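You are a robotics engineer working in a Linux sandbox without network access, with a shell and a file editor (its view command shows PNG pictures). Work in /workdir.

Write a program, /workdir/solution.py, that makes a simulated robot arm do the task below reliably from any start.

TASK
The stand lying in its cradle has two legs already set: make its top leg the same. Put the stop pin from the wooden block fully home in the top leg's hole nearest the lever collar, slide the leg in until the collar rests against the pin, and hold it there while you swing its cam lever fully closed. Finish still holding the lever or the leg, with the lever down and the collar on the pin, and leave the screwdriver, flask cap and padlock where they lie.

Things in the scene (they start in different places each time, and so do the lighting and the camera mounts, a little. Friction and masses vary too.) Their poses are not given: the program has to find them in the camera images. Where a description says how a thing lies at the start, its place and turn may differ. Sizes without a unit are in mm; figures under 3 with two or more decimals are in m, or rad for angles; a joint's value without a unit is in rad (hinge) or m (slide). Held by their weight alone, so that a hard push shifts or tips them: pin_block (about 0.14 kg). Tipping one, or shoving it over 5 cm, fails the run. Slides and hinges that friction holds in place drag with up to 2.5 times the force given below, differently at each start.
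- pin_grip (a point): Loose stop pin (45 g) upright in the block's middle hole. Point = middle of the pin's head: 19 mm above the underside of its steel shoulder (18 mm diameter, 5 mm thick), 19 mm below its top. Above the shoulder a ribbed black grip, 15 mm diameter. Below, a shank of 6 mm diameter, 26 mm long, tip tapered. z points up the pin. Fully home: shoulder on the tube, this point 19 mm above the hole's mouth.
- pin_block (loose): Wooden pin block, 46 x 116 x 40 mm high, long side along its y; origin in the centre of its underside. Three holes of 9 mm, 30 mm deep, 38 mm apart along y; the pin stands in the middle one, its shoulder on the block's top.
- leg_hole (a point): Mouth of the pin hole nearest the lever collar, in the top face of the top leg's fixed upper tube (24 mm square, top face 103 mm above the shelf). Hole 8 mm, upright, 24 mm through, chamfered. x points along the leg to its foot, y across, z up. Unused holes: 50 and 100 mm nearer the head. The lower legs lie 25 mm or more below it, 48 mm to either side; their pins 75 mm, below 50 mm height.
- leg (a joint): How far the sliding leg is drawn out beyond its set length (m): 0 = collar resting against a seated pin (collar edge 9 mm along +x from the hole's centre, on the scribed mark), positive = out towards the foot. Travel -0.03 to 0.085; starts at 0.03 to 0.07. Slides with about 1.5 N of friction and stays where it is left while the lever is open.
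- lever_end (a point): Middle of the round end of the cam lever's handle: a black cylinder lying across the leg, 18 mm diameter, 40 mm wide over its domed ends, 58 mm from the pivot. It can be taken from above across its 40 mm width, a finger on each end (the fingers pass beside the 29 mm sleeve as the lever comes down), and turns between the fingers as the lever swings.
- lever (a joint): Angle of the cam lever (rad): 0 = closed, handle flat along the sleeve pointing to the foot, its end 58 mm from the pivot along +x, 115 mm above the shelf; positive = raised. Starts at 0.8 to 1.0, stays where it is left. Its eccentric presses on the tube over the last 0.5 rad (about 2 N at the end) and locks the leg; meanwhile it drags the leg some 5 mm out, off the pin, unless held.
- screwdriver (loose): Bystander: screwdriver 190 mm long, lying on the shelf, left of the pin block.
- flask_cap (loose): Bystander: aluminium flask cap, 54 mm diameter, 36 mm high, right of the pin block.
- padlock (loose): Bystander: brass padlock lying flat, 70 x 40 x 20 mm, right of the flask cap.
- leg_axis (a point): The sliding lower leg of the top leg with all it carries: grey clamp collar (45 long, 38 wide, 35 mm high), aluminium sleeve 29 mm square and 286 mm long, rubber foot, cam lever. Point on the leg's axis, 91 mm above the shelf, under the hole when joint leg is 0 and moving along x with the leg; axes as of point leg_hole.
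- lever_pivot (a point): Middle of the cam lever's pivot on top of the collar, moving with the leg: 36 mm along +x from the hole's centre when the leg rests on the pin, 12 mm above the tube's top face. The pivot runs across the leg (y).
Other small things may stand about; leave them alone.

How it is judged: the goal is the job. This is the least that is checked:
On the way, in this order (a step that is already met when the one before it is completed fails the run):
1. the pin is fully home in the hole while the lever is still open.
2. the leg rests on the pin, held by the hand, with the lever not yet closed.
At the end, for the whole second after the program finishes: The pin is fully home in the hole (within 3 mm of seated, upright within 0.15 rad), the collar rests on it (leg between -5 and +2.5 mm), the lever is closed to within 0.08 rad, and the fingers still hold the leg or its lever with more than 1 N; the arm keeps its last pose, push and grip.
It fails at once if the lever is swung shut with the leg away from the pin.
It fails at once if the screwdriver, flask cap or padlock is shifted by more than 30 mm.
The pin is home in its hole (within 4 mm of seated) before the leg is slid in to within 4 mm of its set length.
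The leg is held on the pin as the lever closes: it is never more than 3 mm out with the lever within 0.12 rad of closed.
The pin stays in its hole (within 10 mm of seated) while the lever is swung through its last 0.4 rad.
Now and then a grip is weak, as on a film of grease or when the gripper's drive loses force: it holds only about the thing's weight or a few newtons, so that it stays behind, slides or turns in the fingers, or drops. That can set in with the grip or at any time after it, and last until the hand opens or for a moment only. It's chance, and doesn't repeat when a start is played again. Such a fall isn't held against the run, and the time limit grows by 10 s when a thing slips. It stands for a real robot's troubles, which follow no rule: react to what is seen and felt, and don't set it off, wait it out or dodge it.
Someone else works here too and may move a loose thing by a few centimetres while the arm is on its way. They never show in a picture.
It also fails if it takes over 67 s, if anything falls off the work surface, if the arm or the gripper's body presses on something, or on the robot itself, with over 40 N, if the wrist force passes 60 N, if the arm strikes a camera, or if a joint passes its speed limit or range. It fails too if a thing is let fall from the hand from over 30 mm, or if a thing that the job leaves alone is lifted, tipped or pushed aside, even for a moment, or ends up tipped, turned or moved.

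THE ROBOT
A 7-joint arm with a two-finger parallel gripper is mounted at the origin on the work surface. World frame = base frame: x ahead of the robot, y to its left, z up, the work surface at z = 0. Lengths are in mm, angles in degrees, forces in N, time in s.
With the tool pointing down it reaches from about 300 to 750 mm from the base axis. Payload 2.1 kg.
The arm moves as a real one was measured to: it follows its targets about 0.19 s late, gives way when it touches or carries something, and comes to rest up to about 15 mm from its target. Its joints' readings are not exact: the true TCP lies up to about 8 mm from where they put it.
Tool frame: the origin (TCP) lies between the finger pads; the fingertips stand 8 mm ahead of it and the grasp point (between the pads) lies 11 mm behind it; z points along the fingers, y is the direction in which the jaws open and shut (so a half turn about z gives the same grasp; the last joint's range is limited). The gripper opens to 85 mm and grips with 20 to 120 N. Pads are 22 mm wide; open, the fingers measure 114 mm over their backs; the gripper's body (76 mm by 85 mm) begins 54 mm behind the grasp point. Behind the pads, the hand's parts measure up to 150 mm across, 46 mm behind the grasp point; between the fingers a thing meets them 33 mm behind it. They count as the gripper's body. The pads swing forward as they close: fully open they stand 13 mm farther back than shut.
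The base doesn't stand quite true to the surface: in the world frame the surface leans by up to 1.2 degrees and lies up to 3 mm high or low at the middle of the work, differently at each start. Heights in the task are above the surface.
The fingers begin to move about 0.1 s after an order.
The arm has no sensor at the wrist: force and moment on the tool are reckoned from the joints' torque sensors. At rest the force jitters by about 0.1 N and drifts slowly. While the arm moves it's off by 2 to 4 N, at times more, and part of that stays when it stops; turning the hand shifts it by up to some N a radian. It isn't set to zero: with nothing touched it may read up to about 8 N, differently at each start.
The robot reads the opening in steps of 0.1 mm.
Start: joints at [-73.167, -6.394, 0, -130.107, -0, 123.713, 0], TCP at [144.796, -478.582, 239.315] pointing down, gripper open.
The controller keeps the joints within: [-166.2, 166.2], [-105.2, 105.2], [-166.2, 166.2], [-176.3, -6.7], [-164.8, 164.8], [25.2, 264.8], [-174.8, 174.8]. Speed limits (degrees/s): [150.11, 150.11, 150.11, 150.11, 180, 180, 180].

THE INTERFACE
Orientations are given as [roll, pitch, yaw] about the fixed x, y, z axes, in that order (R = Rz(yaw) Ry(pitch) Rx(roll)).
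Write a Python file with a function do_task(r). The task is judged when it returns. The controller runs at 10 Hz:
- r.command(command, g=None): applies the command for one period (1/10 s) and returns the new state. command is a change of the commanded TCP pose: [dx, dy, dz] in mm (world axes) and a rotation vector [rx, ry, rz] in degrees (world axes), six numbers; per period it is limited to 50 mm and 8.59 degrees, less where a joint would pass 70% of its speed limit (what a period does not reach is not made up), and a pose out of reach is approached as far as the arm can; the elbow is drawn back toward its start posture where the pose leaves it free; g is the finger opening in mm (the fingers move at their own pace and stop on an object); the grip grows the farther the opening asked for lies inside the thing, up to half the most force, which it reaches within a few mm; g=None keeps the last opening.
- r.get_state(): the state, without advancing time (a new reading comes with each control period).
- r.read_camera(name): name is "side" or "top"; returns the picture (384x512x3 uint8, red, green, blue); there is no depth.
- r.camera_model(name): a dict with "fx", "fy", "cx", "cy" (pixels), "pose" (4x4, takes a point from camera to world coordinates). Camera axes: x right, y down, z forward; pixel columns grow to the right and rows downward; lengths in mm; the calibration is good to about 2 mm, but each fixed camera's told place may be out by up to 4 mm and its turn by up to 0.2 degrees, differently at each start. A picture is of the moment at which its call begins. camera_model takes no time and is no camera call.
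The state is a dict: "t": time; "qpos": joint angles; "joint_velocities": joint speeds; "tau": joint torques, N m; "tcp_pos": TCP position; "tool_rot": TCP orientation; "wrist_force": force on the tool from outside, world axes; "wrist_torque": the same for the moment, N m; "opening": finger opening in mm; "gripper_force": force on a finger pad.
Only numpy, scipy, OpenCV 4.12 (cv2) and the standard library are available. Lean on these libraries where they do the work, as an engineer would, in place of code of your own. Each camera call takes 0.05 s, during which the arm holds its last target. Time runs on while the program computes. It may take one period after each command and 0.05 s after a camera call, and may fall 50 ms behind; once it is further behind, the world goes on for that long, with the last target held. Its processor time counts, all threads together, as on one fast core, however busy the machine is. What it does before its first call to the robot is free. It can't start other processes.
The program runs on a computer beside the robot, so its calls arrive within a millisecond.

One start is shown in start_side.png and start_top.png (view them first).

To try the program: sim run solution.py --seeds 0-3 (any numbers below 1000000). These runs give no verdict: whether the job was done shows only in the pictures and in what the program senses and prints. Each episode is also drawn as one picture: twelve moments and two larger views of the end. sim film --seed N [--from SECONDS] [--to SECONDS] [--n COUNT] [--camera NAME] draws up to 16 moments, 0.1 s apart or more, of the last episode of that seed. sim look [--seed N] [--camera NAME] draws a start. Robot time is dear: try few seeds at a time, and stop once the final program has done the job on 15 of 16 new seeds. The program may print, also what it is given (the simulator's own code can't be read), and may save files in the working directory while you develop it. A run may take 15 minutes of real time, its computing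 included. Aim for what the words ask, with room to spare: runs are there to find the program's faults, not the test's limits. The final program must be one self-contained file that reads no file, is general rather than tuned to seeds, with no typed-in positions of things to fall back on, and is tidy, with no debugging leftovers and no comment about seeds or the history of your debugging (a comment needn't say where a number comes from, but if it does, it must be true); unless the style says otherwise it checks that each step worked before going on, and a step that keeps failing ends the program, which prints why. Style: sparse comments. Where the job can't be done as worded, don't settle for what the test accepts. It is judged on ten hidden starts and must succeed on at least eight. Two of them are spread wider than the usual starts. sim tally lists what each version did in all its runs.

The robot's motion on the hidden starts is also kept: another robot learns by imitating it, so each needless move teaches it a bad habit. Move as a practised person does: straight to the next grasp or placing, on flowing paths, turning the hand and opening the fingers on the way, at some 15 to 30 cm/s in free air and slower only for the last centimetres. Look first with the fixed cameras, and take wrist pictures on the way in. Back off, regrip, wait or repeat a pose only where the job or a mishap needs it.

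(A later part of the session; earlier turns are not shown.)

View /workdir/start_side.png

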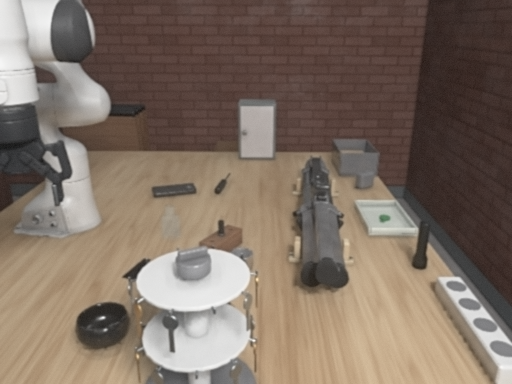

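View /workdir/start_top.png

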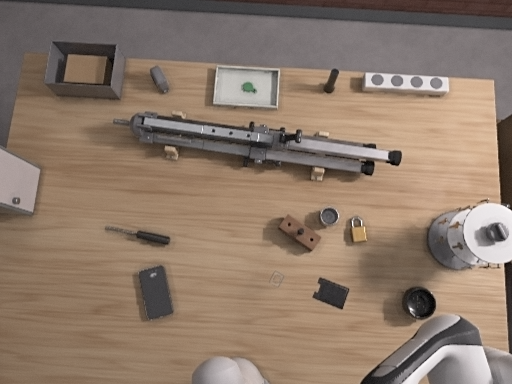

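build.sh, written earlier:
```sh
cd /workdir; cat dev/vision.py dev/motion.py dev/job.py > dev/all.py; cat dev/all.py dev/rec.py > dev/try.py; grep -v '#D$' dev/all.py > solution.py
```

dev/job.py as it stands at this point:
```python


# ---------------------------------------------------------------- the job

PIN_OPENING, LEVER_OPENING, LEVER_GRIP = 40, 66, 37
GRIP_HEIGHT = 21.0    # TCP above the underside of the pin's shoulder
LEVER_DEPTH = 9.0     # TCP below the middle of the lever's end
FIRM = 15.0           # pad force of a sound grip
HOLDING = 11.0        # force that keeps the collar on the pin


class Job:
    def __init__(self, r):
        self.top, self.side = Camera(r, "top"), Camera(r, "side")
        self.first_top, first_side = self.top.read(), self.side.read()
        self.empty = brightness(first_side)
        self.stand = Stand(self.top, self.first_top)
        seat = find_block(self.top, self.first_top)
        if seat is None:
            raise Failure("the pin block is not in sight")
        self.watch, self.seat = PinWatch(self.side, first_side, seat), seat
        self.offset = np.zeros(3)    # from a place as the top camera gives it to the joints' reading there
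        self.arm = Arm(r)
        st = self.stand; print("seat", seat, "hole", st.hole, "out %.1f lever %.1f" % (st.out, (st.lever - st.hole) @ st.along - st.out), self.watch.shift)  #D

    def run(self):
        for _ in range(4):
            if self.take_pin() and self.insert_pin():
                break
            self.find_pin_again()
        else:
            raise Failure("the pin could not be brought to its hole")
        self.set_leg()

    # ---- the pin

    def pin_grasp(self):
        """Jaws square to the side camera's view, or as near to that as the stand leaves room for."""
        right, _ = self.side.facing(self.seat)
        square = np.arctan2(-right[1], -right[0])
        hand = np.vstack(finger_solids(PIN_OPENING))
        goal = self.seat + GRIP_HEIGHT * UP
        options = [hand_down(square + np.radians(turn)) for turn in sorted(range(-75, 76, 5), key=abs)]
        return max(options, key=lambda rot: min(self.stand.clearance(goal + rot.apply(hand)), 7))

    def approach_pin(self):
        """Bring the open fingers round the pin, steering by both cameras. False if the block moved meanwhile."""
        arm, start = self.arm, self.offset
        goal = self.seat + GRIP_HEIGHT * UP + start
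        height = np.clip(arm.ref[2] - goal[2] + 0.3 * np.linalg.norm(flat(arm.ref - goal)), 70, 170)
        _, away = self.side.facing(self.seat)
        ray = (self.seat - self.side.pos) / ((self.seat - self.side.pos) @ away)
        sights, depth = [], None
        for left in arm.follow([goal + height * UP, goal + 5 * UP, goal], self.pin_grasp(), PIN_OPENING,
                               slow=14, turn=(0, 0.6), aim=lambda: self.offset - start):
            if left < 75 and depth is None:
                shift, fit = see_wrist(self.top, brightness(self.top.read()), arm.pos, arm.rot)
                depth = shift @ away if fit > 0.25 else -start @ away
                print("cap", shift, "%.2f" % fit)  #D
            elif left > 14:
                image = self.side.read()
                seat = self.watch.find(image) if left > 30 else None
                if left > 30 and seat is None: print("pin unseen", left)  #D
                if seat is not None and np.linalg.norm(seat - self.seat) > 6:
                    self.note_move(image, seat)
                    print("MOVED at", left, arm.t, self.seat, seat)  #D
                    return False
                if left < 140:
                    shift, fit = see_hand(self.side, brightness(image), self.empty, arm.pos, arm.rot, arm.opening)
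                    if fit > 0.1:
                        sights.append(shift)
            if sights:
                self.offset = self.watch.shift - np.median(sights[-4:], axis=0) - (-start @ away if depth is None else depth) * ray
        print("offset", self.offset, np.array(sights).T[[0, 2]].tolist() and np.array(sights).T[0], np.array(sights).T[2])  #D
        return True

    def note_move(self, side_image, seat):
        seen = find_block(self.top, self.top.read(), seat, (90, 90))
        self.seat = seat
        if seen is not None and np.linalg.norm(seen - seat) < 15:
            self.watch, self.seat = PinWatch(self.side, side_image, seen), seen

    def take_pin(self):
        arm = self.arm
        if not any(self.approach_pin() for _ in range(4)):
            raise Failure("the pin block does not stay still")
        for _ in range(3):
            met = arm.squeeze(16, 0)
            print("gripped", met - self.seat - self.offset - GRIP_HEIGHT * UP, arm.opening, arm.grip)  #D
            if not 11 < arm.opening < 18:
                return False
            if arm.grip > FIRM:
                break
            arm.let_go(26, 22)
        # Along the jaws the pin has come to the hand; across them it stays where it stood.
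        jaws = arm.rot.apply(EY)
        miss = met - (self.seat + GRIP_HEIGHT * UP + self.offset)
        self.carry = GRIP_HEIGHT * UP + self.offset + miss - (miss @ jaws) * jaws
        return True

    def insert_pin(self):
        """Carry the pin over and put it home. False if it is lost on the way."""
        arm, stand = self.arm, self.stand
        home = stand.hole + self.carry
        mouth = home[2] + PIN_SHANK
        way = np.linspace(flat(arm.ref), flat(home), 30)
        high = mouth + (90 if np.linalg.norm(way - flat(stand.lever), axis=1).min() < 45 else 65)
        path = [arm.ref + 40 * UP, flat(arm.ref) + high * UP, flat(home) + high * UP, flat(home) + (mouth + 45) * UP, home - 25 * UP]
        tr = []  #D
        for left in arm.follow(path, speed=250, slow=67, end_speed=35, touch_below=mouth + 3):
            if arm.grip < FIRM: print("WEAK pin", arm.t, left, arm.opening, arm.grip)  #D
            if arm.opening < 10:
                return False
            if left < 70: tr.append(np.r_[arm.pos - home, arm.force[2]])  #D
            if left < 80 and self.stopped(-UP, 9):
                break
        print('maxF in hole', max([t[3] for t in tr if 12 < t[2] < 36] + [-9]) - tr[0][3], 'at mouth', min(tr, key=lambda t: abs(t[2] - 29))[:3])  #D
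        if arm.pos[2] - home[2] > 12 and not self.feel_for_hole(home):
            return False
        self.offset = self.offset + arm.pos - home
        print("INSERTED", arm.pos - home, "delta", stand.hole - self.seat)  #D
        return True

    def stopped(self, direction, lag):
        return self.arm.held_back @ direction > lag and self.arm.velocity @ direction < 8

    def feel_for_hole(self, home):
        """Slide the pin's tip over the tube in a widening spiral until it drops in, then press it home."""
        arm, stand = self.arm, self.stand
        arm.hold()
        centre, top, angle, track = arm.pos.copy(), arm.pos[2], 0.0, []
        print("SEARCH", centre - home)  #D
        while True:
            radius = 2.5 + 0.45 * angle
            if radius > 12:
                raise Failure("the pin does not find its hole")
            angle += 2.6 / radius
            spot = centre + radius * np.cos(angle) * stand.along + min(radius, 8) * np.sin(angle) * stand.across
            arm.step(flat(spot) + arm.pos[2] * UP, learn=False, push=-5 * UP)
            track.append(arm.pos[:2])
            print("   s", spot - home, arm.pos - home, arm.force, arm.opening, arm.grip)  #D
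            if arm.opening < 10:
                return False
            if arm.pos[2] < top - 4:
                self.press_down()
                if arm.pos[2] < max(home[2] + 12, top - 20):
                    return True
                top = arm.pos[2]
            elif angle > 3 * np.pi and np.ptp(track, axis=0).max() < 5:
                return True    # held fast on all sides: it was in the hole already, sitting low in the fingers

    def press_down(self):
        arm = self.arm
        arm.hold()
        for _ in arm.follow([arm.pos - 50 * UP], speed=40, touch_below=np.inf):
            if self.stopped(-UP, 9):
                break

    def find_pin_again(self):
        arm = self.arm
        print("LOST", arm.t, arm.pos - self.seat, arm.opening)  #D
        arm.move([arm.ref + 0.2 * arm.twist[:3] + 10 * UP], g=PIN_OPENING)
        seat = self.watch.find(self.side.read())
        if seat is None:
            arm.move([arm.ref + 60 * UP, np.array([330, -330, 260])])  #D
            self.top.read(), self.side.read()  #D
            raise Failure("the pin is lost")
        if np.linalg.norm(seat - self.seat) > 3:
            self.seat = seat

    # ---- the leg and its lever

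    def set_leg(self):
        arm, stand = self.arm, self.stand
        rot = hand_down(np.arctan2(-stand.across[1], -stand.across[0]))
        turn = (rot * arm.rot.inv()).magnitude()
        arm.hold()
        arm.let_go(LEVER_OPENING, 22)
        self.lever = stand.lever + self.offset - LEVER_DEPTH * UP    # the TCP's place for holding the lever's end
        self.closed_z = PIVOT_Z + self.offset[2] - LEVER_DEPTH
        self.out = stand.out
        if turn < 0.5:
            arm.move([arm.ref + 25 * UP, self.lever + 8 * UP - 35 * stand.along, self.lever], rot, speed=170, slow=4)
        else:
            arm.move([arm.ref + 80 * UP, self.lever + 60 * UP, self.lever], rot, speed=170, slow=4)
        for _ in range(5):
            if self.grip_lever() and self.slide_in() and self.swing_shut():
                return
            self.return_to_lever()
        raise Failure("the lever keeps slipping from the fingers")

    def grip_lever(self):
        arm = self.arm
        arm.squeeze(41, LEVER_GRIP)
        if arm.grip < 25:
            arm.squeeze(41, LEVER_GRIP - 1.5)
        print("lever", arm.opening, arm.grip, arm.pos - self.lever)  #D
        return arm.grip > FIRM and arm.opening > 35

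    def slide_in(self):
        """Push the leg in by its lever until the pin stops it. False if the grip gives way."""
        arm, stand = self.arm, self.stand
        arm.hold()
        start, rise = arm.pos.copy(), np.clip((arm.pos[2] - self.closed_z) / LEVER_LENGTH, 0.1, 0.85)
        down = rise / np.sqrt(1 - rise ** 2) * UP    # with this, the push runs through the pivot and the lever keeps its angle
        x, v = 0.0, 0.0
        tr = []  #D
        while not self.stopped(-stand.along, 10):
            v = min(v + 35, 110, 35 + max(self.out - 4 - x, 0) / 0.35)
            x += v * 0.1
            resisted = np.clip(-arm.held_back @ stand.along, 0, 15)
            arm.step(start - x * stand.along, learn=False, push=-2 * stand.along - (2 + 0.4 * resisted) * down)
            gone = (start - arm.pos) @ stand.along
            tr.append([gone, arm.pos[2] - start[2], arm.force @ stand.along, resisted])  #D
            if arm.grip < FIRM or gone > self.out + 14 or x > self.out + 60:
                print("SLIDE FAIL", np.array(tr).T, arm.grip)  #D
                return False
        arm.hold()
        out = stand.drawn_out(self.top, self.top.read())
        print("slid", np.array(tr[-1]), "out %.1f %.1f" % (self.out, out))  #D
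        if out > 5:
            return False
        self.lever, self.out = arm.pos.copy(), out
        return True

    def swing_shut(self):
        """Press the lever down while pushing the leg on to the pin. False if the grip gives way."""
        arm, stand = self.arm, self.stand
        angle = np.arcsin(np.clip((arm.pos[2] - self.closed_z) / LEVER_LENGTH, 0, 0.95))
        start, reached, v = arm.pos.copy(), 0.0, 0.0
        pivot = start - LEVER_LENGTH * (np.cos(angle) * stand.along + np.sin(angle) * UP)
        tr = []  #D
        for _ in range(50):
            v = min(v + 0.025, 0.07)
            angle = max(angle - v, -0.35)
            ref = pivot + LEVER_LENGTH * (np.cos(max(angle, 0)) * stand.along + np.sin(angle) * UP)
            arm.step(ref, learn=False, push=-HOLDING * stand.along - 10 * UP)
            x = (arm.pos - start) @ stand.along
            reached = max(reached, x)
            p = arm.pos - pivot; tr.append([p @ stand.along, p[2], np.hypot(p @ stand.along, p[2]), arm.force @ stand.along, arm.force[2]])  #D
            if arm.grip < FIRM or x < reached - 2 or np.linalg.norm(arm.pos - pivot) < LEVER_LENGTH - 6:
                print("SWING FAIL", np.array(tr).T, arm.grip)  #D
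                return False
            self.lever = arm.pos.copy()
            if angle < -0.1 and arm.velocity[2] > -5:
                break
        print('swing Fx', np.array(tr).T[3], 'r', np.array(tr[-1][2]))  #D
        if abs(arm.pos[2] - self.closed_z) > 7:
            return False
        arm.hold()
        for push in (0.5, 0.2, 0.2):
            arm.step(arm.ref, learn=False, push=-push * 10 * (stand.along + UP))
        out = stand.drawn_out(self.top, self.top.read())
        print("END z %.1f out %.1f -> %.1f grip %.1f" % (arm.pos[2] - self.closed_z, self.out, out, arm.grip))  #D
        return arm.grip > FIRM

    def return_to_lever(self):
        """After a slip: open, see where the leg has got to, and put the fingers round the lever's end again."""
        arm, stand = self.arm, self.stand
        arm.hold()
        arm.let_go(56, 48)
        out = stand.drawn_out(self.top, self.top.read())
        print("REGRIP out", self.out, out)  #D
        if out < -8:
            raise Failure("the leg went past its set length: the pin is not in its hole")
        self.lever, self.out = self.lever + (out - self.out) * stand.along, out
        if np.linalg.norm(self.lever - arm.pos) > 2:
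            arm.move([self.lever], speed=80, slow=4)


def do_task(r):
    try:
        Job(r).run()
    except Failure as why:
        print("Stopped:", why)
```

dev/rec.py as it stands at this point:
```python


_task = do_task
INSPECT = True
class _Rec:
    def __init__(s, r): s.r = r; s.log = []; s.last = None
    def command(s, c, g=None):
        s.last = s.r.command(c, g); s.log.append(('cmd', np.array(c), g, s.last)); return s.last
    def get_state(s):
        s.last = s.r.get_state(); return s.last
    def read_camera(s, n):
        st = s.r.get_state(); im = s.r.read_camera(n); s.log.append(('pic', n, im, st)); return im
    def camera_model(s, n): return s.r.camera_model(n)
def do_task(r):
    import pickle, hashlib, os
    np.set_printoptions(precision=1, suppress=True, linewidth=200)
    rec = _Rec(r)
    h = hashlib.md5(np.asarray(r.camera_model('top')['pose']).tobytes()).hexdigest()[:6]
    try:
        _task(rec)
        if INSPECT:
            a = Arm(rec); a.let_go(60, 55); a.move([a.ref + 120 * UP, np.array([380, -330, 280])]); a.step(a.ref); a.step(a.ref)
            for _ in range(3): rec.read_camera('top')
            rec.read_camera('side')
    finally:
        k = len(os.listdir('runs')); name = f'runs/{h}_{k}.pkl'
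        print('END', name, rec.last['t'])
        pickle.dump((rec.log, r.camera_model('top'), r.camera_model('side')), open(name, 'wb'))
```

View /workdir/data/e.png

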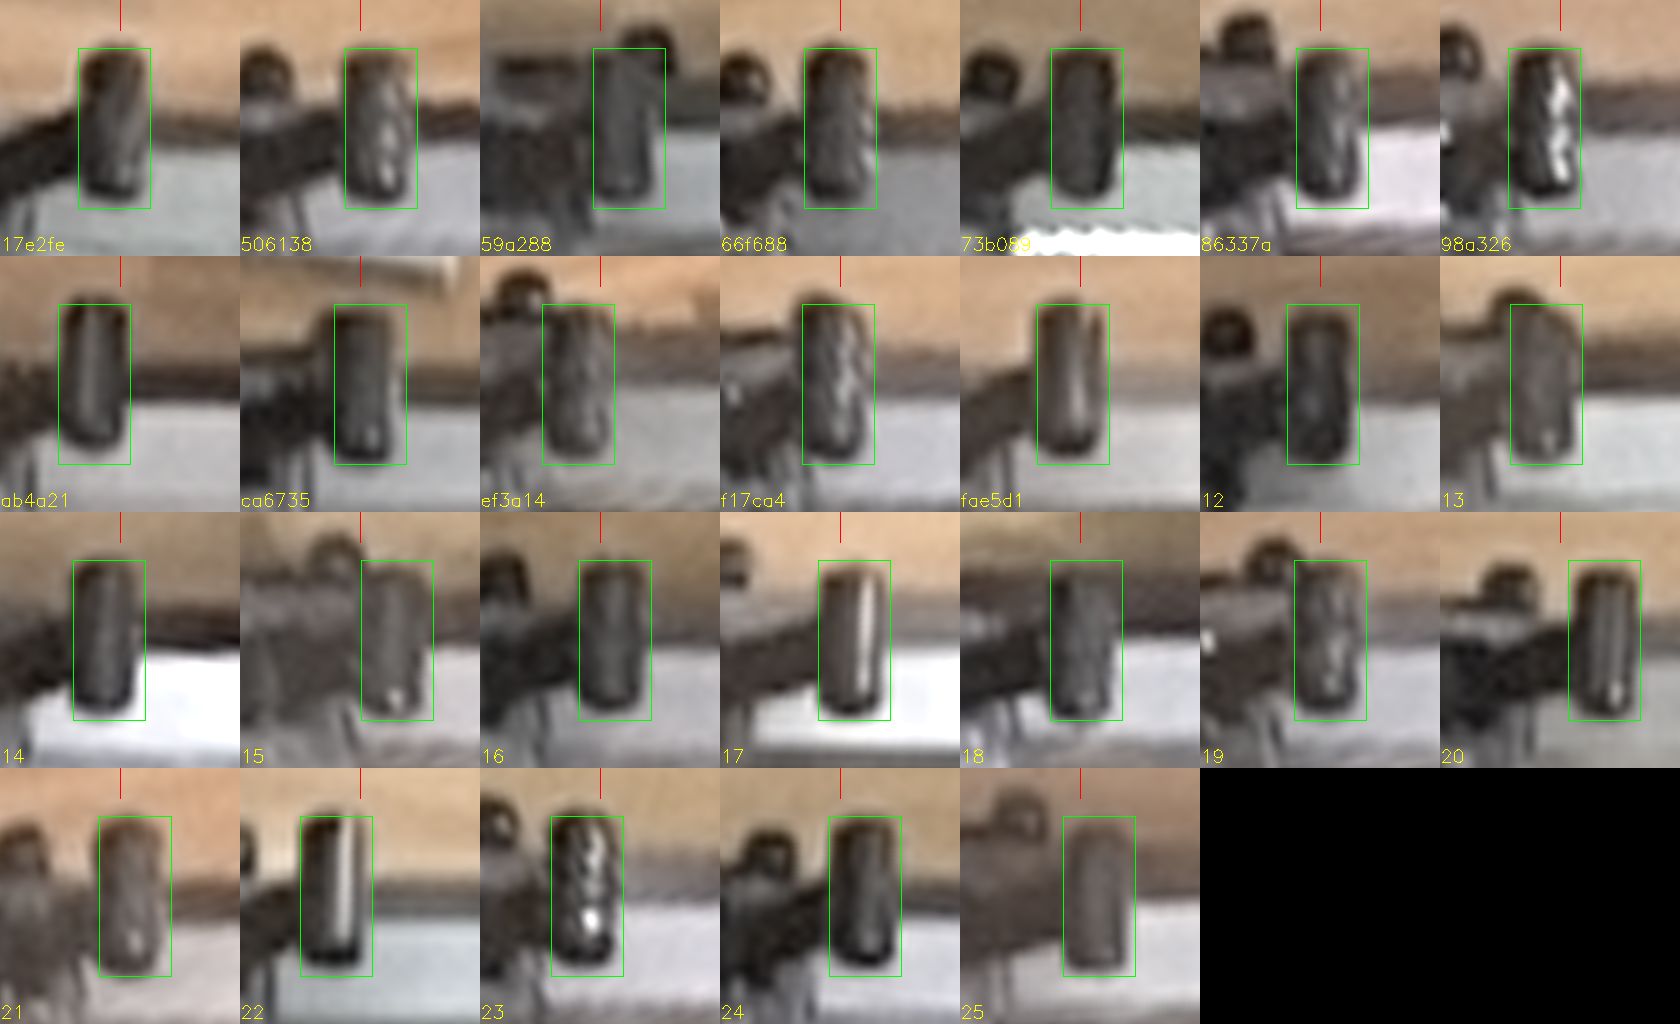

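```bash
cd /workdir/dev; python3 - <<'E'
s=open('job.py').read()
a=s.index("    def set_leg(self):");b=s.index("def do_task")
s=s[:a]+'''    def set_leg(self):
        arm, stand = self.arm, self.stand
        rot = hand_down(np.arctan2(-stand.across[1], -stand.across[0]))
        self.pivot = stand.point(PIVOT_X, PIVOT_Z) + self.offset - LEVER_DEPTH * UP    # for the TCP, with the leg on the pin
        self.angle, self.out, self.set_length = LEVER_START, stand.out, None
        lever = stand.lever + self.offset - LEVER_DEPTH * UP
        if (rot * arm.rot.inv()).magnitude() < 0.5:
            path = [arm.pos + 25 * UP, lever + 8 * UP - 35 * stand.along, lever]
        else:
            path = [arm.pos + 80 * UP, lever + 60 * UP, lever]
        arm.hold()
        arm.let_go(LEVER_OPENING, 22)
        arm.move(path, rot, speed=170, slow=4)
        for _ in range(5):
            if self.grip_lever() and self.slide_in() and self.swing_shut():
                return
            self.return_to_lever()
        raise Failure("the lever keeps slipping from the fingers")

    def arc(self, angle):
        return LEVER_LENGTH * (np.cos(max(angle, 0)) * self.stand.along + np.sin(angle) * UP)

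    def held_angle(self):
        return np.arcsin(np.clip((self.arm.pos[2] - self.pivot[2]) / LEVER_LENGTH, 0, 0.95))

    def look_at_foot(self):
        self.out = self.stand.drawn_out(self.top, self.top.read())
        if self.out < -9:
            raise Failure("the leg went past its set length: the pin is not in its hole")

    def off_the_pin(self):
        return self.set_length is None or self.out > self.set_length + 1.5

    def grip_lever(self):
        """A moderate grip, so that the lever's end can turn between the pads."""
        arm = self.arm
        arm.squeeze(41, LEVER_GRIP)
        if arm.grip < 28:
            arm.squeeze(41, LEVER_GRIP - 1.2)
        print("lever", arm.opening, arm.grip)  #D
        return arm.grip > FIRM

    def slide_in(self):
        """Push the leg in by its lever until the pin stops it. False if the grip gives way."""
        arm, along = self.arm, self.stand.along
        if not self.off_the_pin():
            return True
        if self.angle < 0.55:    # the cam bites already: free it first
            arm.hold()
            centre = arm.pos - self.arc(self.angle)
            arm.move([centre + self.arc(a) for a in np.linspace(self.angle, 0.85, 4)[1:]], speed=50, touch_below=np.inf)
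            self.angle = self.held_angle()
        arm.hold()
        start, x, v, gone = arm.pos.copy(), 0.0, 0.0, 0.0
        while not self.stopped(-along, 10 if gone > self.out - 7 else 25):
            v = min(v + 35, 110, 35 + max(self.out - 4 - x, 0) / 0.35)
            x += 0.1 * v
            # Pressing down as well aims the push through the pivot, so the lever keeps its angle.
            down = np.tan(self.angle) * (2 + 0.4 * np.clip(-arm.held_back @ along, 0, 15))
            arm.step(start - x * along, learn=False, push=-2 * along - down * UP)
            gone = (start - arm.pos) @ along
            if arm.grip < FIRM or gone > self.out + 13 or x > self.out + 60:
                print("SLIDE FAIL", gone, self.out, arm.grip)  #D
                return False
        arm.hold()
        print("slid %.1f of %.1f rise %.1f" % (gone, self.out, arm.pos[2] - start[2]))  #D
        self.look_at_foot()
        if self.out > 6 or (self.set_length is not None and self.off_the_pin()):
            return False
        self.set_length = self.out
        return True

    def swing_shut(self):
        """Press the lever down while pushing the leg on to the pin. False if the grip gives way."""
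        arm, along = self.arm, self.stand.along
        arm.hold()
        angle = self.held_angle()
        centre, farthest, v = arm.pos - self.arc(angle), -np.inf, 0.0
        tr = []  #D
        for _ in range(45):
            v = min(v + 0.025, 0.07)
            angle = max(angle - v, -0.35)
            arm.step(centre + self.arc(angle), learn=False, push=-HOLDING * along - 10 * UP)
            farthest = max(farthest, arm.pos @ along)
            tr.append(np.linalg.norm(arm.pos - centre))  #D
            if arm.grip < FIRM or arm.pos @ along < farthest - 2 or np.linalg.norm(arm.pos - centre) < LEVER_LENGTH - 7:
                print("SWING FAIL", np.array(tr), arm.grip, self.angle)  #D
                return False
            self.angle = self.held_angle()
            if angle < -0.1 and arm.velocity[2] > -5:
                break
        if abs(arm.pos[2] - self.pivot[2]) > 9:
            print("Z FAIL", arm.pos[2] - self.pivot[2])  #D
            return False
        arm.hold()
        for ease in (5, 2, 2):
            arm.step(arm.ref, learn=False, push=-ease * (along + UP))
        self.look_at_foot()
        print("DONE x %.1f z %.1f r %.1f out %.1f -> %.1f grip %.1f" % ((arm.pos - self.pivot) @ along, arm.pos[2] - self.pivot[2], tr[-1], self.set_length, self.out, arm.grip))  #D
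        return arm.grip > FIRM and not self.off_the_pin()

    def return_to_lever(self):
        """After a slip: open, see where the leg has got to, and put the fingers round the lever's end again."""
        arm, stand = self.arm, self.stand
        arm.hold()
        arm.let_go(56, 46)
        self.look_at_foot()
        print("REGRIP out", self.out, self.angle)  #D
        if self.set_length is None:
            lever = stand.lever + self.offset - LEVER_DEPTH * UP + (self.out - stand.out) * stand.along
        else:
            lever = self.pivot + self.arc(self.angle) + (self.out - self.set_length) * stand.along
        if np.linalg.norm(lever - arm.pos) > 2:
            arm.move([lever], speed=80, slow=4)


'''+s[b:]
open('job.py','w').write(s)
E
sed -i 's/INSPECT = True/INSPECT = False/' rec.py; cd ..; sh build.sh; sim run dev/try.py --seeds 10,12-18 | grep -v picture
```

```text
seed 10: ran (14.35 s, 0.05 s of it while the program computed)
  peaks (forces smoothed over 0.04 s; joint_speed as a share of its limit): {'wrist_N': 18.81, 'joint_speed': 0.4}
  printed:
    seat [461.7  38.9  40. ] hole [664.6  15.  103. ] out 49.2 lever 77.5 [2.2 0.1 4.1]
    cap [-1.7  2.3  0. ] 0.74
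    offset [ 5.4 -2.1  0.7] [-2.5 -3.2 -3.  -3.4] [3.1 4.  4.8 5.3]
    gripped [-0.1 -0.  -0.1] 13.216000000000001 58.39923799037933
    maxF in hole 3.096263485122466 at mouth [-0.1 -0.  30.1]
    INSERTED [ 1.7  0.2 -1. ] delta [202.9 -23.9  63. ]
    lever 37.744 36.14665064960718
    slid 54.1 of 49.2 rise 1.0
    DONE x 56.5 z 3.0 r 52.5 out -3.5 -> -3.4 grip 36.9
    END runs/506138_17.pkl 13.0
seed 12: ran (13.92 s, 0.07 s of it while the program computed)
  peaks (forces smoothed over 0.04 s; joint_speed as a share of its limit): {'wrist_N': 17.71, 'joint_speed': 0.38}
  printed:
    seat [510.7  26.1  40. ] hole [665.3  24.2 103. ] out 47.0 lever 72.7 [-2.1  0.   0.4]
    cap [-1.7  4.4  0. ] 0.79
    offset [ 3.7 -4.4  0. ] [-5.1 -5.8 -5.8 -6.2] [1.7 2.2 2.7 3.1]
    gripped [ 0.4 -0.3 -0.3] 13.104 58.426151275634766
    maxF in hole 3.411851821933835 at mouth [-0.4 -0.3 30.4]
    INSERTED [ 0.2 -0.2  3.6] delta [154.6  -1.9  63. ]
    lever 37.744 36.44494470208883
    slid 46.4 of 47.0 rise 0.4
    DONE x 57.7 z 2.0 r 54.6 out 0.5 -> 0.6 grip 37.2
    END runs/a5224a_19.pkl 12.575
seed 13: ran (14.11 s, 0.06 s of it while the program computed)
  peaks (forces smoothed over 0.04 s; joint_speed as a share of its limit): {'wrist_N': 18.99, 'joint_speed': 0.35}
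  printed:
    seat [436.  -32.5  40. ] hole [627.6  30.3 103. ] out 34.6 lever 68.0 [-4.1 -0.3  1.6]
    cap [2.6 4.6 0. ] 0.71
    offset [-1.9 -4.6  1.1] [-0.6 -1.1 -1.5 -2.2 -2.9] [1.2 1.  2.5 2.6 2.9]
    gripped [-0.4  0.  -0.6] 13.104 58.4111613035202
    maxF in hole 0.9268013291733235 at mouth [-0.  -0.3 29.4]
    INSERTED [ 1.9  0.  -0.4] delta [191.6  62.8  63. ]
    lever 37.744 38.16670496016741
    slid 38.6 of 34.6 rise 1.6
    DONE x 56.9 z -3.9 r 61.5 out -0.8 -> -0.7 grip 39.1
    END runs/74bdaa_18.pkl 12.7583
seed 14: ran (15.17 s, 0.07 s of it while the program computed)
  peaks (forces smoothed over 0.04 s; joint_speed as a share of its limit): {'wrist_N': 19.49, 'joint_speed': 0.42}
  printed:
    seat [492.1 164.7  40. ] hole [633.9  70.1 103. ] out 59.5 lever 68.3 [-2.2  0.  -5.5]
    cap [-0.9  5.1  0. ] 0.76
    offset [ 3.8 -5.1 -3.6] [-6.6 -5.6 -6.3 -5.8 -6.2] [-2.  -1.3  0.9  0.2  0.1]
    gripped [ 0.  -0.5 -0.9] 13.216000000000001 58.39196562767029
    maxF in hole 1.5657675624572964 at mouth [ 0.2  0.2 29.2]
    INSERTED [ 0.2 -1.   3.7] delta [141.9 -94.5  63. ]
    lever 37.744 38.43528002500534
    slid 67.3 of 59.5 rise 4.4
    DONE x 55.1 z -1.9 r 60.5 out -0.4 -> -0.4 grip 39.4
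    END runs/4d8662_20.pkl 13.825
seed 15: ran (14.51 s, 0.06 s of it while the program computed)
  peaks (forces smoothed over 0.04 s; joint_speed as a share of its limit): {'wrist_N': 16.18, 'joint_speed': 0.36}
  printed:
    seat [446.6 -48.9  40. ] hole [658.8 179.9 103. ] out 51.2 lever 80.2 [ 1.1  0.1 -4. ]
    cap [ 0.7 -0.1  0. ] 0.69
    offset [ 2.9  0.3 -6.3] [-2.2 -1.8 -0.9 -1.8 -2. ] [-1.1  0.4  3.8  2.3  2.1]
    gripped [-0.3 -0.4 -0.2] 13.216000000000001 58.393821716308594
    WEAK pin 4.1083 524.199394471955 14.784 5.338651165366173
    WEAK pin 4.2083 507.69939447195503 14.784 4.954485520720482
    WEAK pin 4.3083 485.69939447195486 14.784 4.90535169839859
    WEAK pin 4.4083 460.699394471955 14.784 4.907517358660698
    WEAK pin 4.5083 435.6993944719551 14.784 4.909052699804306
    WEAK pin 4.6083 410.6993944719549 14.784 4.9092797935009
    WEAK pin 4.7083 385.699394471955 14.784 4.9130552262067795
    WEAK pin 4.8083 360.69939447195486 14.784 4.916013032197952
    WEAK pin 4.9083 335.699394471955 14.784 4.916565790772438
    WEAK pin 5.0083 310.69939447195503 14.784 4.916365519165993
    WEAK pin 5.1083 285.69939447195486 14.784 4.916260689496994
    WEAK pin 5.2083 260.699394471955 14.784 4.916009679436684
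    WEAK pin 5.3083 235.69939447195486 14.784 4.915819242596626
    WEAK pin 5.4083 210.69939447195497 14.784 4.915768504142761
    WEAK pin 5.5083 185.6993944719551 14.784 4.915715754032135
    WEAK pin 5.6083 160.69939447195497 14.784 4.915776327252388
    WEAK pin 5.7083 135.6993944719551 14.784 4.915728941559792
    WEAK pin 5.8083 115.84239578815613 14.784 4.915846511721611
    WEAK pin 5.9083 100.7132539338333 14.784 4.915774315595627
    WEAK pin 6.0083 89.18628871149207 14.784 4.916698113083839
    WEAK pin 6.1083 80.4038390182796 14.784 4.9158925563097
    WEAK pin 6.2083 73.71244877583212 14.784 4.915694519877434
    WEAK pin 6.3083 68.61424668634822 14.784 4.91553895175457
    WEAK pin 6.4083 64.72990223721769 14.784 4.915140196681023
    WEAK pin 6.5083 61.229902237217686 14.784 4.9151960760355
    WEAK pin 6.6083 57.729902237217686 14.784 4.9151574075222015
    WEAK pin 6.7083 54.229902237217686 14.784 4.915353208780289
    WEAK pin 6.8083 50.729902237217686 14.784 4.9159155786037445
    WEAK pin 6.9083 47.229902237217686 14.784 4.915338456630707
    WEAK pin 7.0083 43.729902237217686 14.784 4.915224686264992
    WEAK pin 7.1083 40.229902237217686 14.784 4.915680438280106
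    WEAK pin 7.2083 36.729902237217686 14.784 4.915194064378738
    WEAK pin 7.3083 33.229902237217686 14.784 4.91531677544117
    WEAK pin 7.4083 29.729902237217686 14.784 4.9150460958480835
    WEAK pin 7.5083 26.229902237217743 14.784 5.15416793525219
    WEAK pin 7.6083 22.729902237217743 14.895999999999999 4.186874683946371
    WEAK pin 7.7083 19.229902237217743 14.895999999999999 5.829156395047903
    WEAK pin 7.8083 15.729902237217743 14.895999999999999 7.017338443547487
    maxF in hole 1.3200067316644954 at mouth [-0.2 -0.3 30.4]
    INSERTED [1.6 0.7 4.3] delta [212.2 228.8  63. ]
    lever 37.744 37.42509249597788
    slid 56.2 of 51.2 rise 1.7
    DONE x 58.9 z 2.3 r 52.6 out -3.5 -> -3.5 grip 38.0
    END runs/6142de_23.pkl 13.1583
seed 16: ran (14.26 s, 0.06 s of it while the program computed)
  peaks (forces smoothed over 0.04 s; joint_speed as a share of its limit): {'wrist_N': 16.81, 'joint_speed': 0.38}
  printed:
    seat [495.3  99.1  40. ] hole [634.  116.6 103. ] out 55.6 lever 75.1 [ 3.8 -0.  -1.3]
    cap [-4.8 -0.2  0. ] 0.68
    offset [ 7.1  0.2 -1.6] [-3.2 -3.3 -3.  -3.2] [-1.  -0.3  0.9  0.7]
    gripped [-0.1 -0.1 -0.5] 13.328 58.38277459144592
    maxF in hole 3.3197624581716303 at mouth [ 0.8  0.2 28.7]
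    INSERTED [1.5 0.5 0.9] delta [138.8  17.5  63. ]
    lever 37.744 36.977308094501495
    slid 57.8 of 55.6 rise 0.6
    DONE x 55.9 z 3.5 r 53.4 out -1.9 -> -1.6 grip 37.7
    END runs/27fbff_21.pkl 12.9083
seed 17: ran (13.8 s, 0.05 s of it while the program computed)
  peaks (forces smoothed over 0.04 s; joint_speed as a share of its limit): {'wrist_N': 18.15, 'joint_speed': 0.36}
  printed:
    seat [485.1  20.9  40. ] hole [578.2 -97.6 103. ] out 39.0 lever 73.3 [4.5 0.1 0.8]
    cap [-4.   3.7  0. ] 0.69
    offset [ 6.4 -3.7 -0.6] [-1.3 -1.3 -1.8 -1.8 -1.9] [1.5 1.5 2.9 3.  3.2]
    gripped [-0.2 -0.2 -0. ] 13.216000000000001 58.43489706516266
    maxF in hole 2.009414892398987 at mouth [-0.4 -0.7 29.8]
    INSERTED [ 1.  -1.2 -0.2] delta [  93.1 -118.4   63. ]
    lever 37.744 37.17126991599798
    slid 40.2 of 39.0 rise -0.4
    DONE x 55.2 z -0.1 r 55.5 out -1.3 -> -1.3 grip 38.0
    END runs/ec56e2_22.pkl 12.45
seed 18: ran (14.22 s, 0.07 s of it while the program computed)
  peaks (forces smoothed over 0.04 s; joint_speed as a share of its limit): {'wrist_N': 18.21, 'joint_speed': 0.34}
  printed:
    seat [418.8  64.3  40. ] hole [556.1  27.2 103. ] out 69.4 lever 72.4 [-0.2 -0.   2.6]
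    cap [0.8 1.7 0. ] 0.78
    offset [ 2.1 -1.6 -1.3] [-0.8 -2.  -1.9 -2.2 -2.2] [-0.4  2.8  5.1  4.7  4.6]
    gripped [ 0.3  0.3 -0.1] 13.216000000000001 58.40044677257538
    maxF in hole 1.1361281388291329 at mouth [ 0.8 -0.6 29.1]
    INSERTED [ 1.2 -0.6  3.6] delta [137.4 -37.2  63. ]
    lever 37.744 36.71988118439913
    slid 72.1 of 69.4 rise 1.5
    DONE x 56.3 z 0.2 r 55.2 out -1.7 -> -1.6 grip 37.6
    END runs/a4fb59_24.pkl 12.875
8 run
```

```bash
cd /workdir/dev; python3 - <<'E'
s=open('job.py').read()
s=s.replace("return np.arcsin(np.clip((self.arm.pos[2] - self.pivot[2]) / LEVER_LENGTH, 0, 0.95))","reach = self.arm.pos - self.pivot\n        return np.clip(np.arctan2(reach[2], reach @ self.stand.along), 0, 1.25)")
s=s.replace('''            if arm.grip < FIRM: print("WEAK pin", arm.t, left, arm.opening, arm.grip)  #D\n''','''            if arm.grip < FIRM and not getattr(self, 'w', 0): self.w = 1; print("WEAK pin", arm.t, left, arm.opening, arm.grip)  #D\n''')
s=s.replace('''            print("   s", spot - home, arm.pos - home, arm.force, arm.opening, arm.grip)  #D\n''','''            if len(track) % 2: print("   s", (spot - home)[:2], arm.pos - home, arm.force)  #D\n''')
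open('job.py','w').write(s)
E
cat > inject.py <<'E'


import sys as _sys
def _caller():
    f = _sys._getframe(); names = []
    while f: names.append(f.f_code.co_name); f = f.f_back
    return names
class _Inj:
    def __init__(s, r, where, at, dur, g, back, fake): s.__dict__.update(locals()); s.n = 0; s.on = False; s.done = False; s.old = None
    def __getattr__(s, k): return getattr(s.r, k)
    def read_camera(s, n):
        if s.old and s.old[0] > 0: s.old[0] -= 1; s.r.read_camera(n); return s.old[1][n]
        return s.r.read_camera(n)
    def command(s, c, g=None):
        if s.where in _caller() and not s.done:
            s.n += 1
            if s.n == s.at: s.on = True; s.k = 0; print('INJECT', s.where)
        if s.on:
            s.k += 1
            if g is not None and g > s.g + 3: s.on = False; s.done = True
            elif s.k > s.dur: s.on = False; s.done = True; g = s.back
            else: g = s.g
        st = dict(s.r.command(c, g))
        if s.on and s.fake and st['gripper_force'] > 0.2: st['gripper_force'] = s.fake
        return st
_plain = do_task
def do_task(r):
    import hashlib
    mode = MODES[hashlib.md5(np.asarray(r.camera_model('top')['pose']).tobytes()).hexdigest()[:6]]
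    print('MODE', mode)
    if mode[0] == 'bias':
        init = Stand.__init__
        def wrong(s, *a): init(s, *a); s.hole = s.hole + mode[1] * s.along + mode[2] * s.across; s.lever = s.lever + mode[1] * s.along + mode[2] * s.across
        Stand.__init__ = wrong
    elif mode[0] == 'shove':
        old = {n: r.read_camera(n) for n in ('top', 'side')}
        seat = find_block(Camera(r, 'top'), old['top'].astype(np.float32)); a = Arm(r); p0, R0 = a.pos, a.rot
        g = seat - 12 * UP; a.move([g + 200 * UP, g + 60 * UP, g], hand_down(np.pi), 85); a.squeeze(60, 0)
        a.move([g + [mode[1], mode[2], 1]], hand_down(np.pi + mode[3]), speed=60); a.let_go(85, 80); a.move([a.ref + 220 * UP, p0], R0); a.step(p0); a.step(p0)
        r = _Inj(r, '', 0, 0, 0, 0, 0); r.old = [mode[4], old]
    else: r = _Inj(r, *mode)
    _plain(r)
E
cat > ../inj.sh <<'E'
cd /workdir; sh build.sh; (cat dev/all.py; echo "MODES = $1"; cat dev/inject.py dev/rec.py) > dev/try_inj.py; sim run dev/try_inj.py --seeds $2 | grep -v 'picture\|^    cap\|^    offset\|^    seat'
E
cd ..; sh inj.sh "{'a5224a':('bias',3,5),'74bdaa':('bias',-6,-3),'4d8662':('insert_pin',1,6,17,0,0),'27fbff':('slide_in',4,99,38.3,37,37),'ec56e2':('swing_shut',10,99,38.3,37,37),'a4fb59':('shove',-20,25,0.25,13)}" 12-14,16-18
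```

```text
seed 12: ran (18.86 s, 0.06 s of it while the program computed)
  peaks (forces smoothed over 0.04 s; joint_speed as a share of its limit): {'wrist_N': 16.31, 'joint_speed': 0.39}
  printed:
    MODE ('bias', 3, 5)
    gripped [ 0.4 -0.2 -0.3] 13.104 58.428025245666504
    maxF in hole 14.362147568865732 at mouth [ 0.9 -0.1 29.2]
    SEARCH [ 0.9 -0.1 29.2]
       s [ 2.9 -1.7] [ 1.2 -0.1 29.1] [ 0.3  3.6 15.8]
       s [2.8 2.7] [ 3.2  0.  29.4] [-2.4  1.3 10.5]
       s [-1.8  2.8] [ 3.2  0.6 29.3] [-0.5  1.  11.2]
       s [-3.4 -1.7] [ 2.7 -0.2 29.3] [ 1.5  3.4 11.3]
       s [ 0.  -5.1] [ 3.  -0.8 29.5] [-0.3  4.3  9.7]
       s [ 4.8 -4. ] [ 4.2 -0.5 29.5] [-1.7  3.  11.5]
       s [6.8 0.5] [ 6.1 -0.2 29.5] [-1.   2.6  8.4]
       s [4.7 5. ] [ 6.6  0.7 29.3] [-1.1  0.6 10.8]
       s [-0.1  6.5] [ 6.3  1.6 28.9] [0.  1.8 9.8]
       s [-4.6  4.3] [ 5.3  1.3 29. ] [2.8 2.3 9.8]
       s [-6.5 -0.4] [ 5.   0.7 29.1] [ 1.9  3.9 11.6]
       s [-4.8 -5.2] [ 4.2 -0.3 29.3] [3.2 3.7 9.7]
       s [-0.6 -7.9] [ 3.6 -2.4 29.5] [0.1 5.5 8.7]
       s [ 4.3 -7.5] [ 4.6 -2.4 29.6] [-1.9  4.4 10.5]
       s [ 7.9 -4.2] [ 5.4 -2.3 29.6] [-3.   3.3 10.3]
       s [8.9 0.7] [ 5.4 -1.7 29.5] [-3.1  2.3 10.9]
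       s [7.3 5.6] [ 9.2  1.8 26.3] [1.6 3.9 0.9]
    INSERTED [12.   7.3  3.7] delta [159.2  -5.6  63. ]
    lever 35.839999999999996 4.190336132305674
    REGRIP out 52.15173858404154 0.9
    lever 35.952 5.271677750861272
    REGRIP out 57.06193196400994 0.9
    lever 35.839999999999996 0.9027717355638742
    REGRIP out 57.09511581063265 0.9
    lever 35.839999999999996 1.037385519593954
    REGRIP out 57.196596190333366 0.9
    lever 35.839999999999996 0.6512229703366756
    REGRIP out 57.20079380273813 0.9
    Stopped: the lever keeps slipping from the fingers
    END runs/a5224a_26.pkl 17.5083
seed 13: ran (18.25 s, 0.05 s of it while the program computed)
  peaks (forces smoothed over 0.04 s; joint_speed as a share of its limit): {'wrist_N': 16.47, 'joint_speed': 0.34}
  printed:
    MODE ('bias', -6, -3)
    gripped [-0.4  0.  -0.6] 13.104 58.41106653213501
    WEAK pin 4.1 418.92304226329395 14.784 4.892108738422394
    LOST 4.4 [ 0.8 -9.5 74.3] 7.728
    gripped [ 0.7 -0.5  1.1] 12.992 59.29337203502655
    maxF in hole 4.952117256143726 at mouth [-0.1 -0.6 29.6]
    SEARCH [ 1.1 -0.4 25.5]
       s [ 3.1 -1.9] [ 1.5 -0.4 25.4] [-0.1  5.3  8.5]
       s [2.9 2.5] [ 3.4 -1.6 25.5] [-1.7  4.6  5.3]
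       s [-1.7  2.5] [ 1.6  1.2 25.5] [0.9 4.9 5.6]
       s [-3.1 -2.1] [-1.3 -0.2 25.4] [-0.5  7.3  5.8]
       s [ 0.4 -5.4] [-1.  -4.3 25.5] [0.6 5.3 3.9]
       s [ 5.2 -4.2] [ 2.1 -6.1 25.2] [0.4 6.3 3.2]
       s [7.  0.4] [ 4.3 -6.3 21.1] [-1.2  3.9  3. ]
    INSERTED [ 4.4 -7.3 -0.5] delta [189.3  69.1  63. ]
    lever 37.744 38.0160516500473
    slid 36.1 of 34.6 rise 0.6
    DONE x 56.9 z -3.6 r 57.9 out 5.3 -> 5.3 grip 38.8
    END runs/74bdaa_29.pkl 16.9
seed 14: ran (19.6 s, 0.05 s of it while the program computed)
  peaks (forces smoothed over 0.04 s; joint_speed as a share of its limit): {'wrist_N': 17.62, 'joint_speed': 0.42}
  printed:
    MODE ('insert_pin', 1, 6, 17, 0, 0)
    gripped [-0.  -0.5 -0.9] 13.216000000000001 58.39265048503876
    INJECT insert_pin
    WEAK pin 4.75 389.91198798349205 17.024 0.021276327897794545
    LOST 5.35 [ 15.5 -10.  148.4] 3.696
    gripped [1.4 0.  1.8] 13.104 58.7013977766037
    maxF in hole 4.47407253147389 at mouth [ 0.7  0.9 28.8]
    SEARCH [ 0.7  0.9 28.8]
       s [3.1 0.1] [ 1.1  1.1 28.8] [0.2 2.2 5.9]
       s [1.6 4.2] [ 3.2  2.2 29. ] [ 1.  -1.3  3.7]
       s [-2.8  2.9] [ 1.3  6.1 28.9] [3.  0.  4.9]
       s [-2.9 -1.9] [-0.2  3.7 28.8] [1.3 2.6 7.4]
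       s [ 1.4 -4.1] [ 0.7  0.  28.7] [2.7 3.  3. ]
       s [ 5.7 -1.6] [ 1.4 -1.9 20.4] [-0.2  0.9  0.9]
    INSERTED [ 0.6 -2.3  3. ] delta [141.9 -94.5  63. ]
    lever 37.744 38.103840462863445
    slid 62.4 of 59.5 rise 2.3
    DONE x 55.6 z -1.8 r 56.4 out 0.6 -> 0.6 grip 39.1
    END runs/4d8662_27.pkl 18.25
seed 16: ran (14.26 s, 0.06 s of it while the program computed)
  peaks (forces smoothed over 0.04 s; joint_speed as a share of its limit): {'wrist_N': 17.88, 'joint_speed': 0.38}
  printed:
    MODE ('slide_in', 4, 99, 38.3, 37, 37)
    gripped [-0.1 -0.1 -0.5] 13.328 58.38277459144592
    maxF in hole 3.3197624581716303 at mouth [ 0.8  0.2 28.7]
    INSERTED [1.5 0.5 0.9] delta [138.8  17.5  63. ]
    lever 37.744 36.977308094501495
    INJECT slide_in
    slid 58.0 of 55.6 rise 0.6
    DONE x 55.6 z 3.2 r 54.5 out -1.9 -> -1.7 grip 37.0
    END runs/27fbff_25.pkl 12.9083
seed 17: ran (13.75 s)
  peaks (forces smoothed over 0.04 s; joint_speed as a share of its limit): {'wrist_N': 17.59, 'joint_speed': 0.36}
  printed:
    MODE ('swing_shut', 10, 99, 38.3, 37, 37)
    gripped [-0.2 -0.2  0. ] 13.216000000000001 58.4450501203537
    maxF in hole 0.6957226103470511 at mouth [-0.4 -0.7 29.8]
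    INSERTED [ 1.1 -1.2 -0.2] delta [  93.1 -118.4   63. ]
    lever 37.744 37.16696619987488
    slid 40.2 of 39.0 rise -0.4
    INJECT swing_shut
    DONE x 55.0 z -0.4 r 55.0 out -1.3 -> -0.5 grip 37.0
    END runs/ec56e2_28.pkl 12.4
seed 18: ran (21.7 s, 0.05 s of it while the program computed)
  peaks (forces smoothed over 0.04 s; joint_speed as a share of its limit): {'wrist_N': 13.05, 'joint_speed': 0.4}
  printed:
    MODE ('shove', -20, 25, 0.25, 13)
    pin unseen 295.8956647269829
    pin unseen 253.89566472698277
    MOVED at 211.89566472698317 10.6 [439.9 -23.2  40. ] [439.9 -23.2  40. ]
    MOVED at 184.27724397857662 10.8 [439.4  -8.4  40. ] [439.4  -8.4  40. ]
    gripped [-0.6 -0.6  0.7] 0.0 0.0
    LOST 12.8 [ 2.  -3.2 21.4] 0.0
    MOVED at 143.07176074450604 13.25 [402.4  82.8  40. ] [402.4  82.8  40. ]
    MOVED at 132.89083215899134 13.45 [399.7  72.   40. ] [399.7  72.   40. ]
    pin unseen 79.61166495943246
    gripped [-1.1 -0.3  0.4] 0.0 0.07145091891288757
    LOST 15.15 [ 1.8 -1.1 20.5] 0.0
    MOVED at 95.75461773199274 15.6 [425.8 106.5  40. ] [425.8 106.5  40. ]
    MOVED at 91.60606328881308 15.8 [440.3 -23.2  40. ] [440.3 -23.2  40. ]
    MOVED at 127.08782357027866 16.0 [439.3  -7.4  40. ] [439.3  -7.4  40. ]
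    gripped [ 0.9 -0.3  1.7] 0.0 0.0
    LOST 17.7 [ 4.  -4.3 23.5] 0.0
    MOVED at 152.37120655112628 18.15 [401.9  87.8  40. ] [401.9  87.8  40. ]
    MOVED at 136.11776590155856 18.35 [402.   72.2  40. ] [402.   72.2  40. ]
    pin unseen 77.95548240804843
    gripped [-1.2 -0.3  0.7] 0.0 0.0
    LOST 20.05 [ 1.9 -1.  21.6] 0.0
    Stopped: the pin could not be brought to its hole
    END runs/a4fb59_30.pkl 20.35
6 run
```

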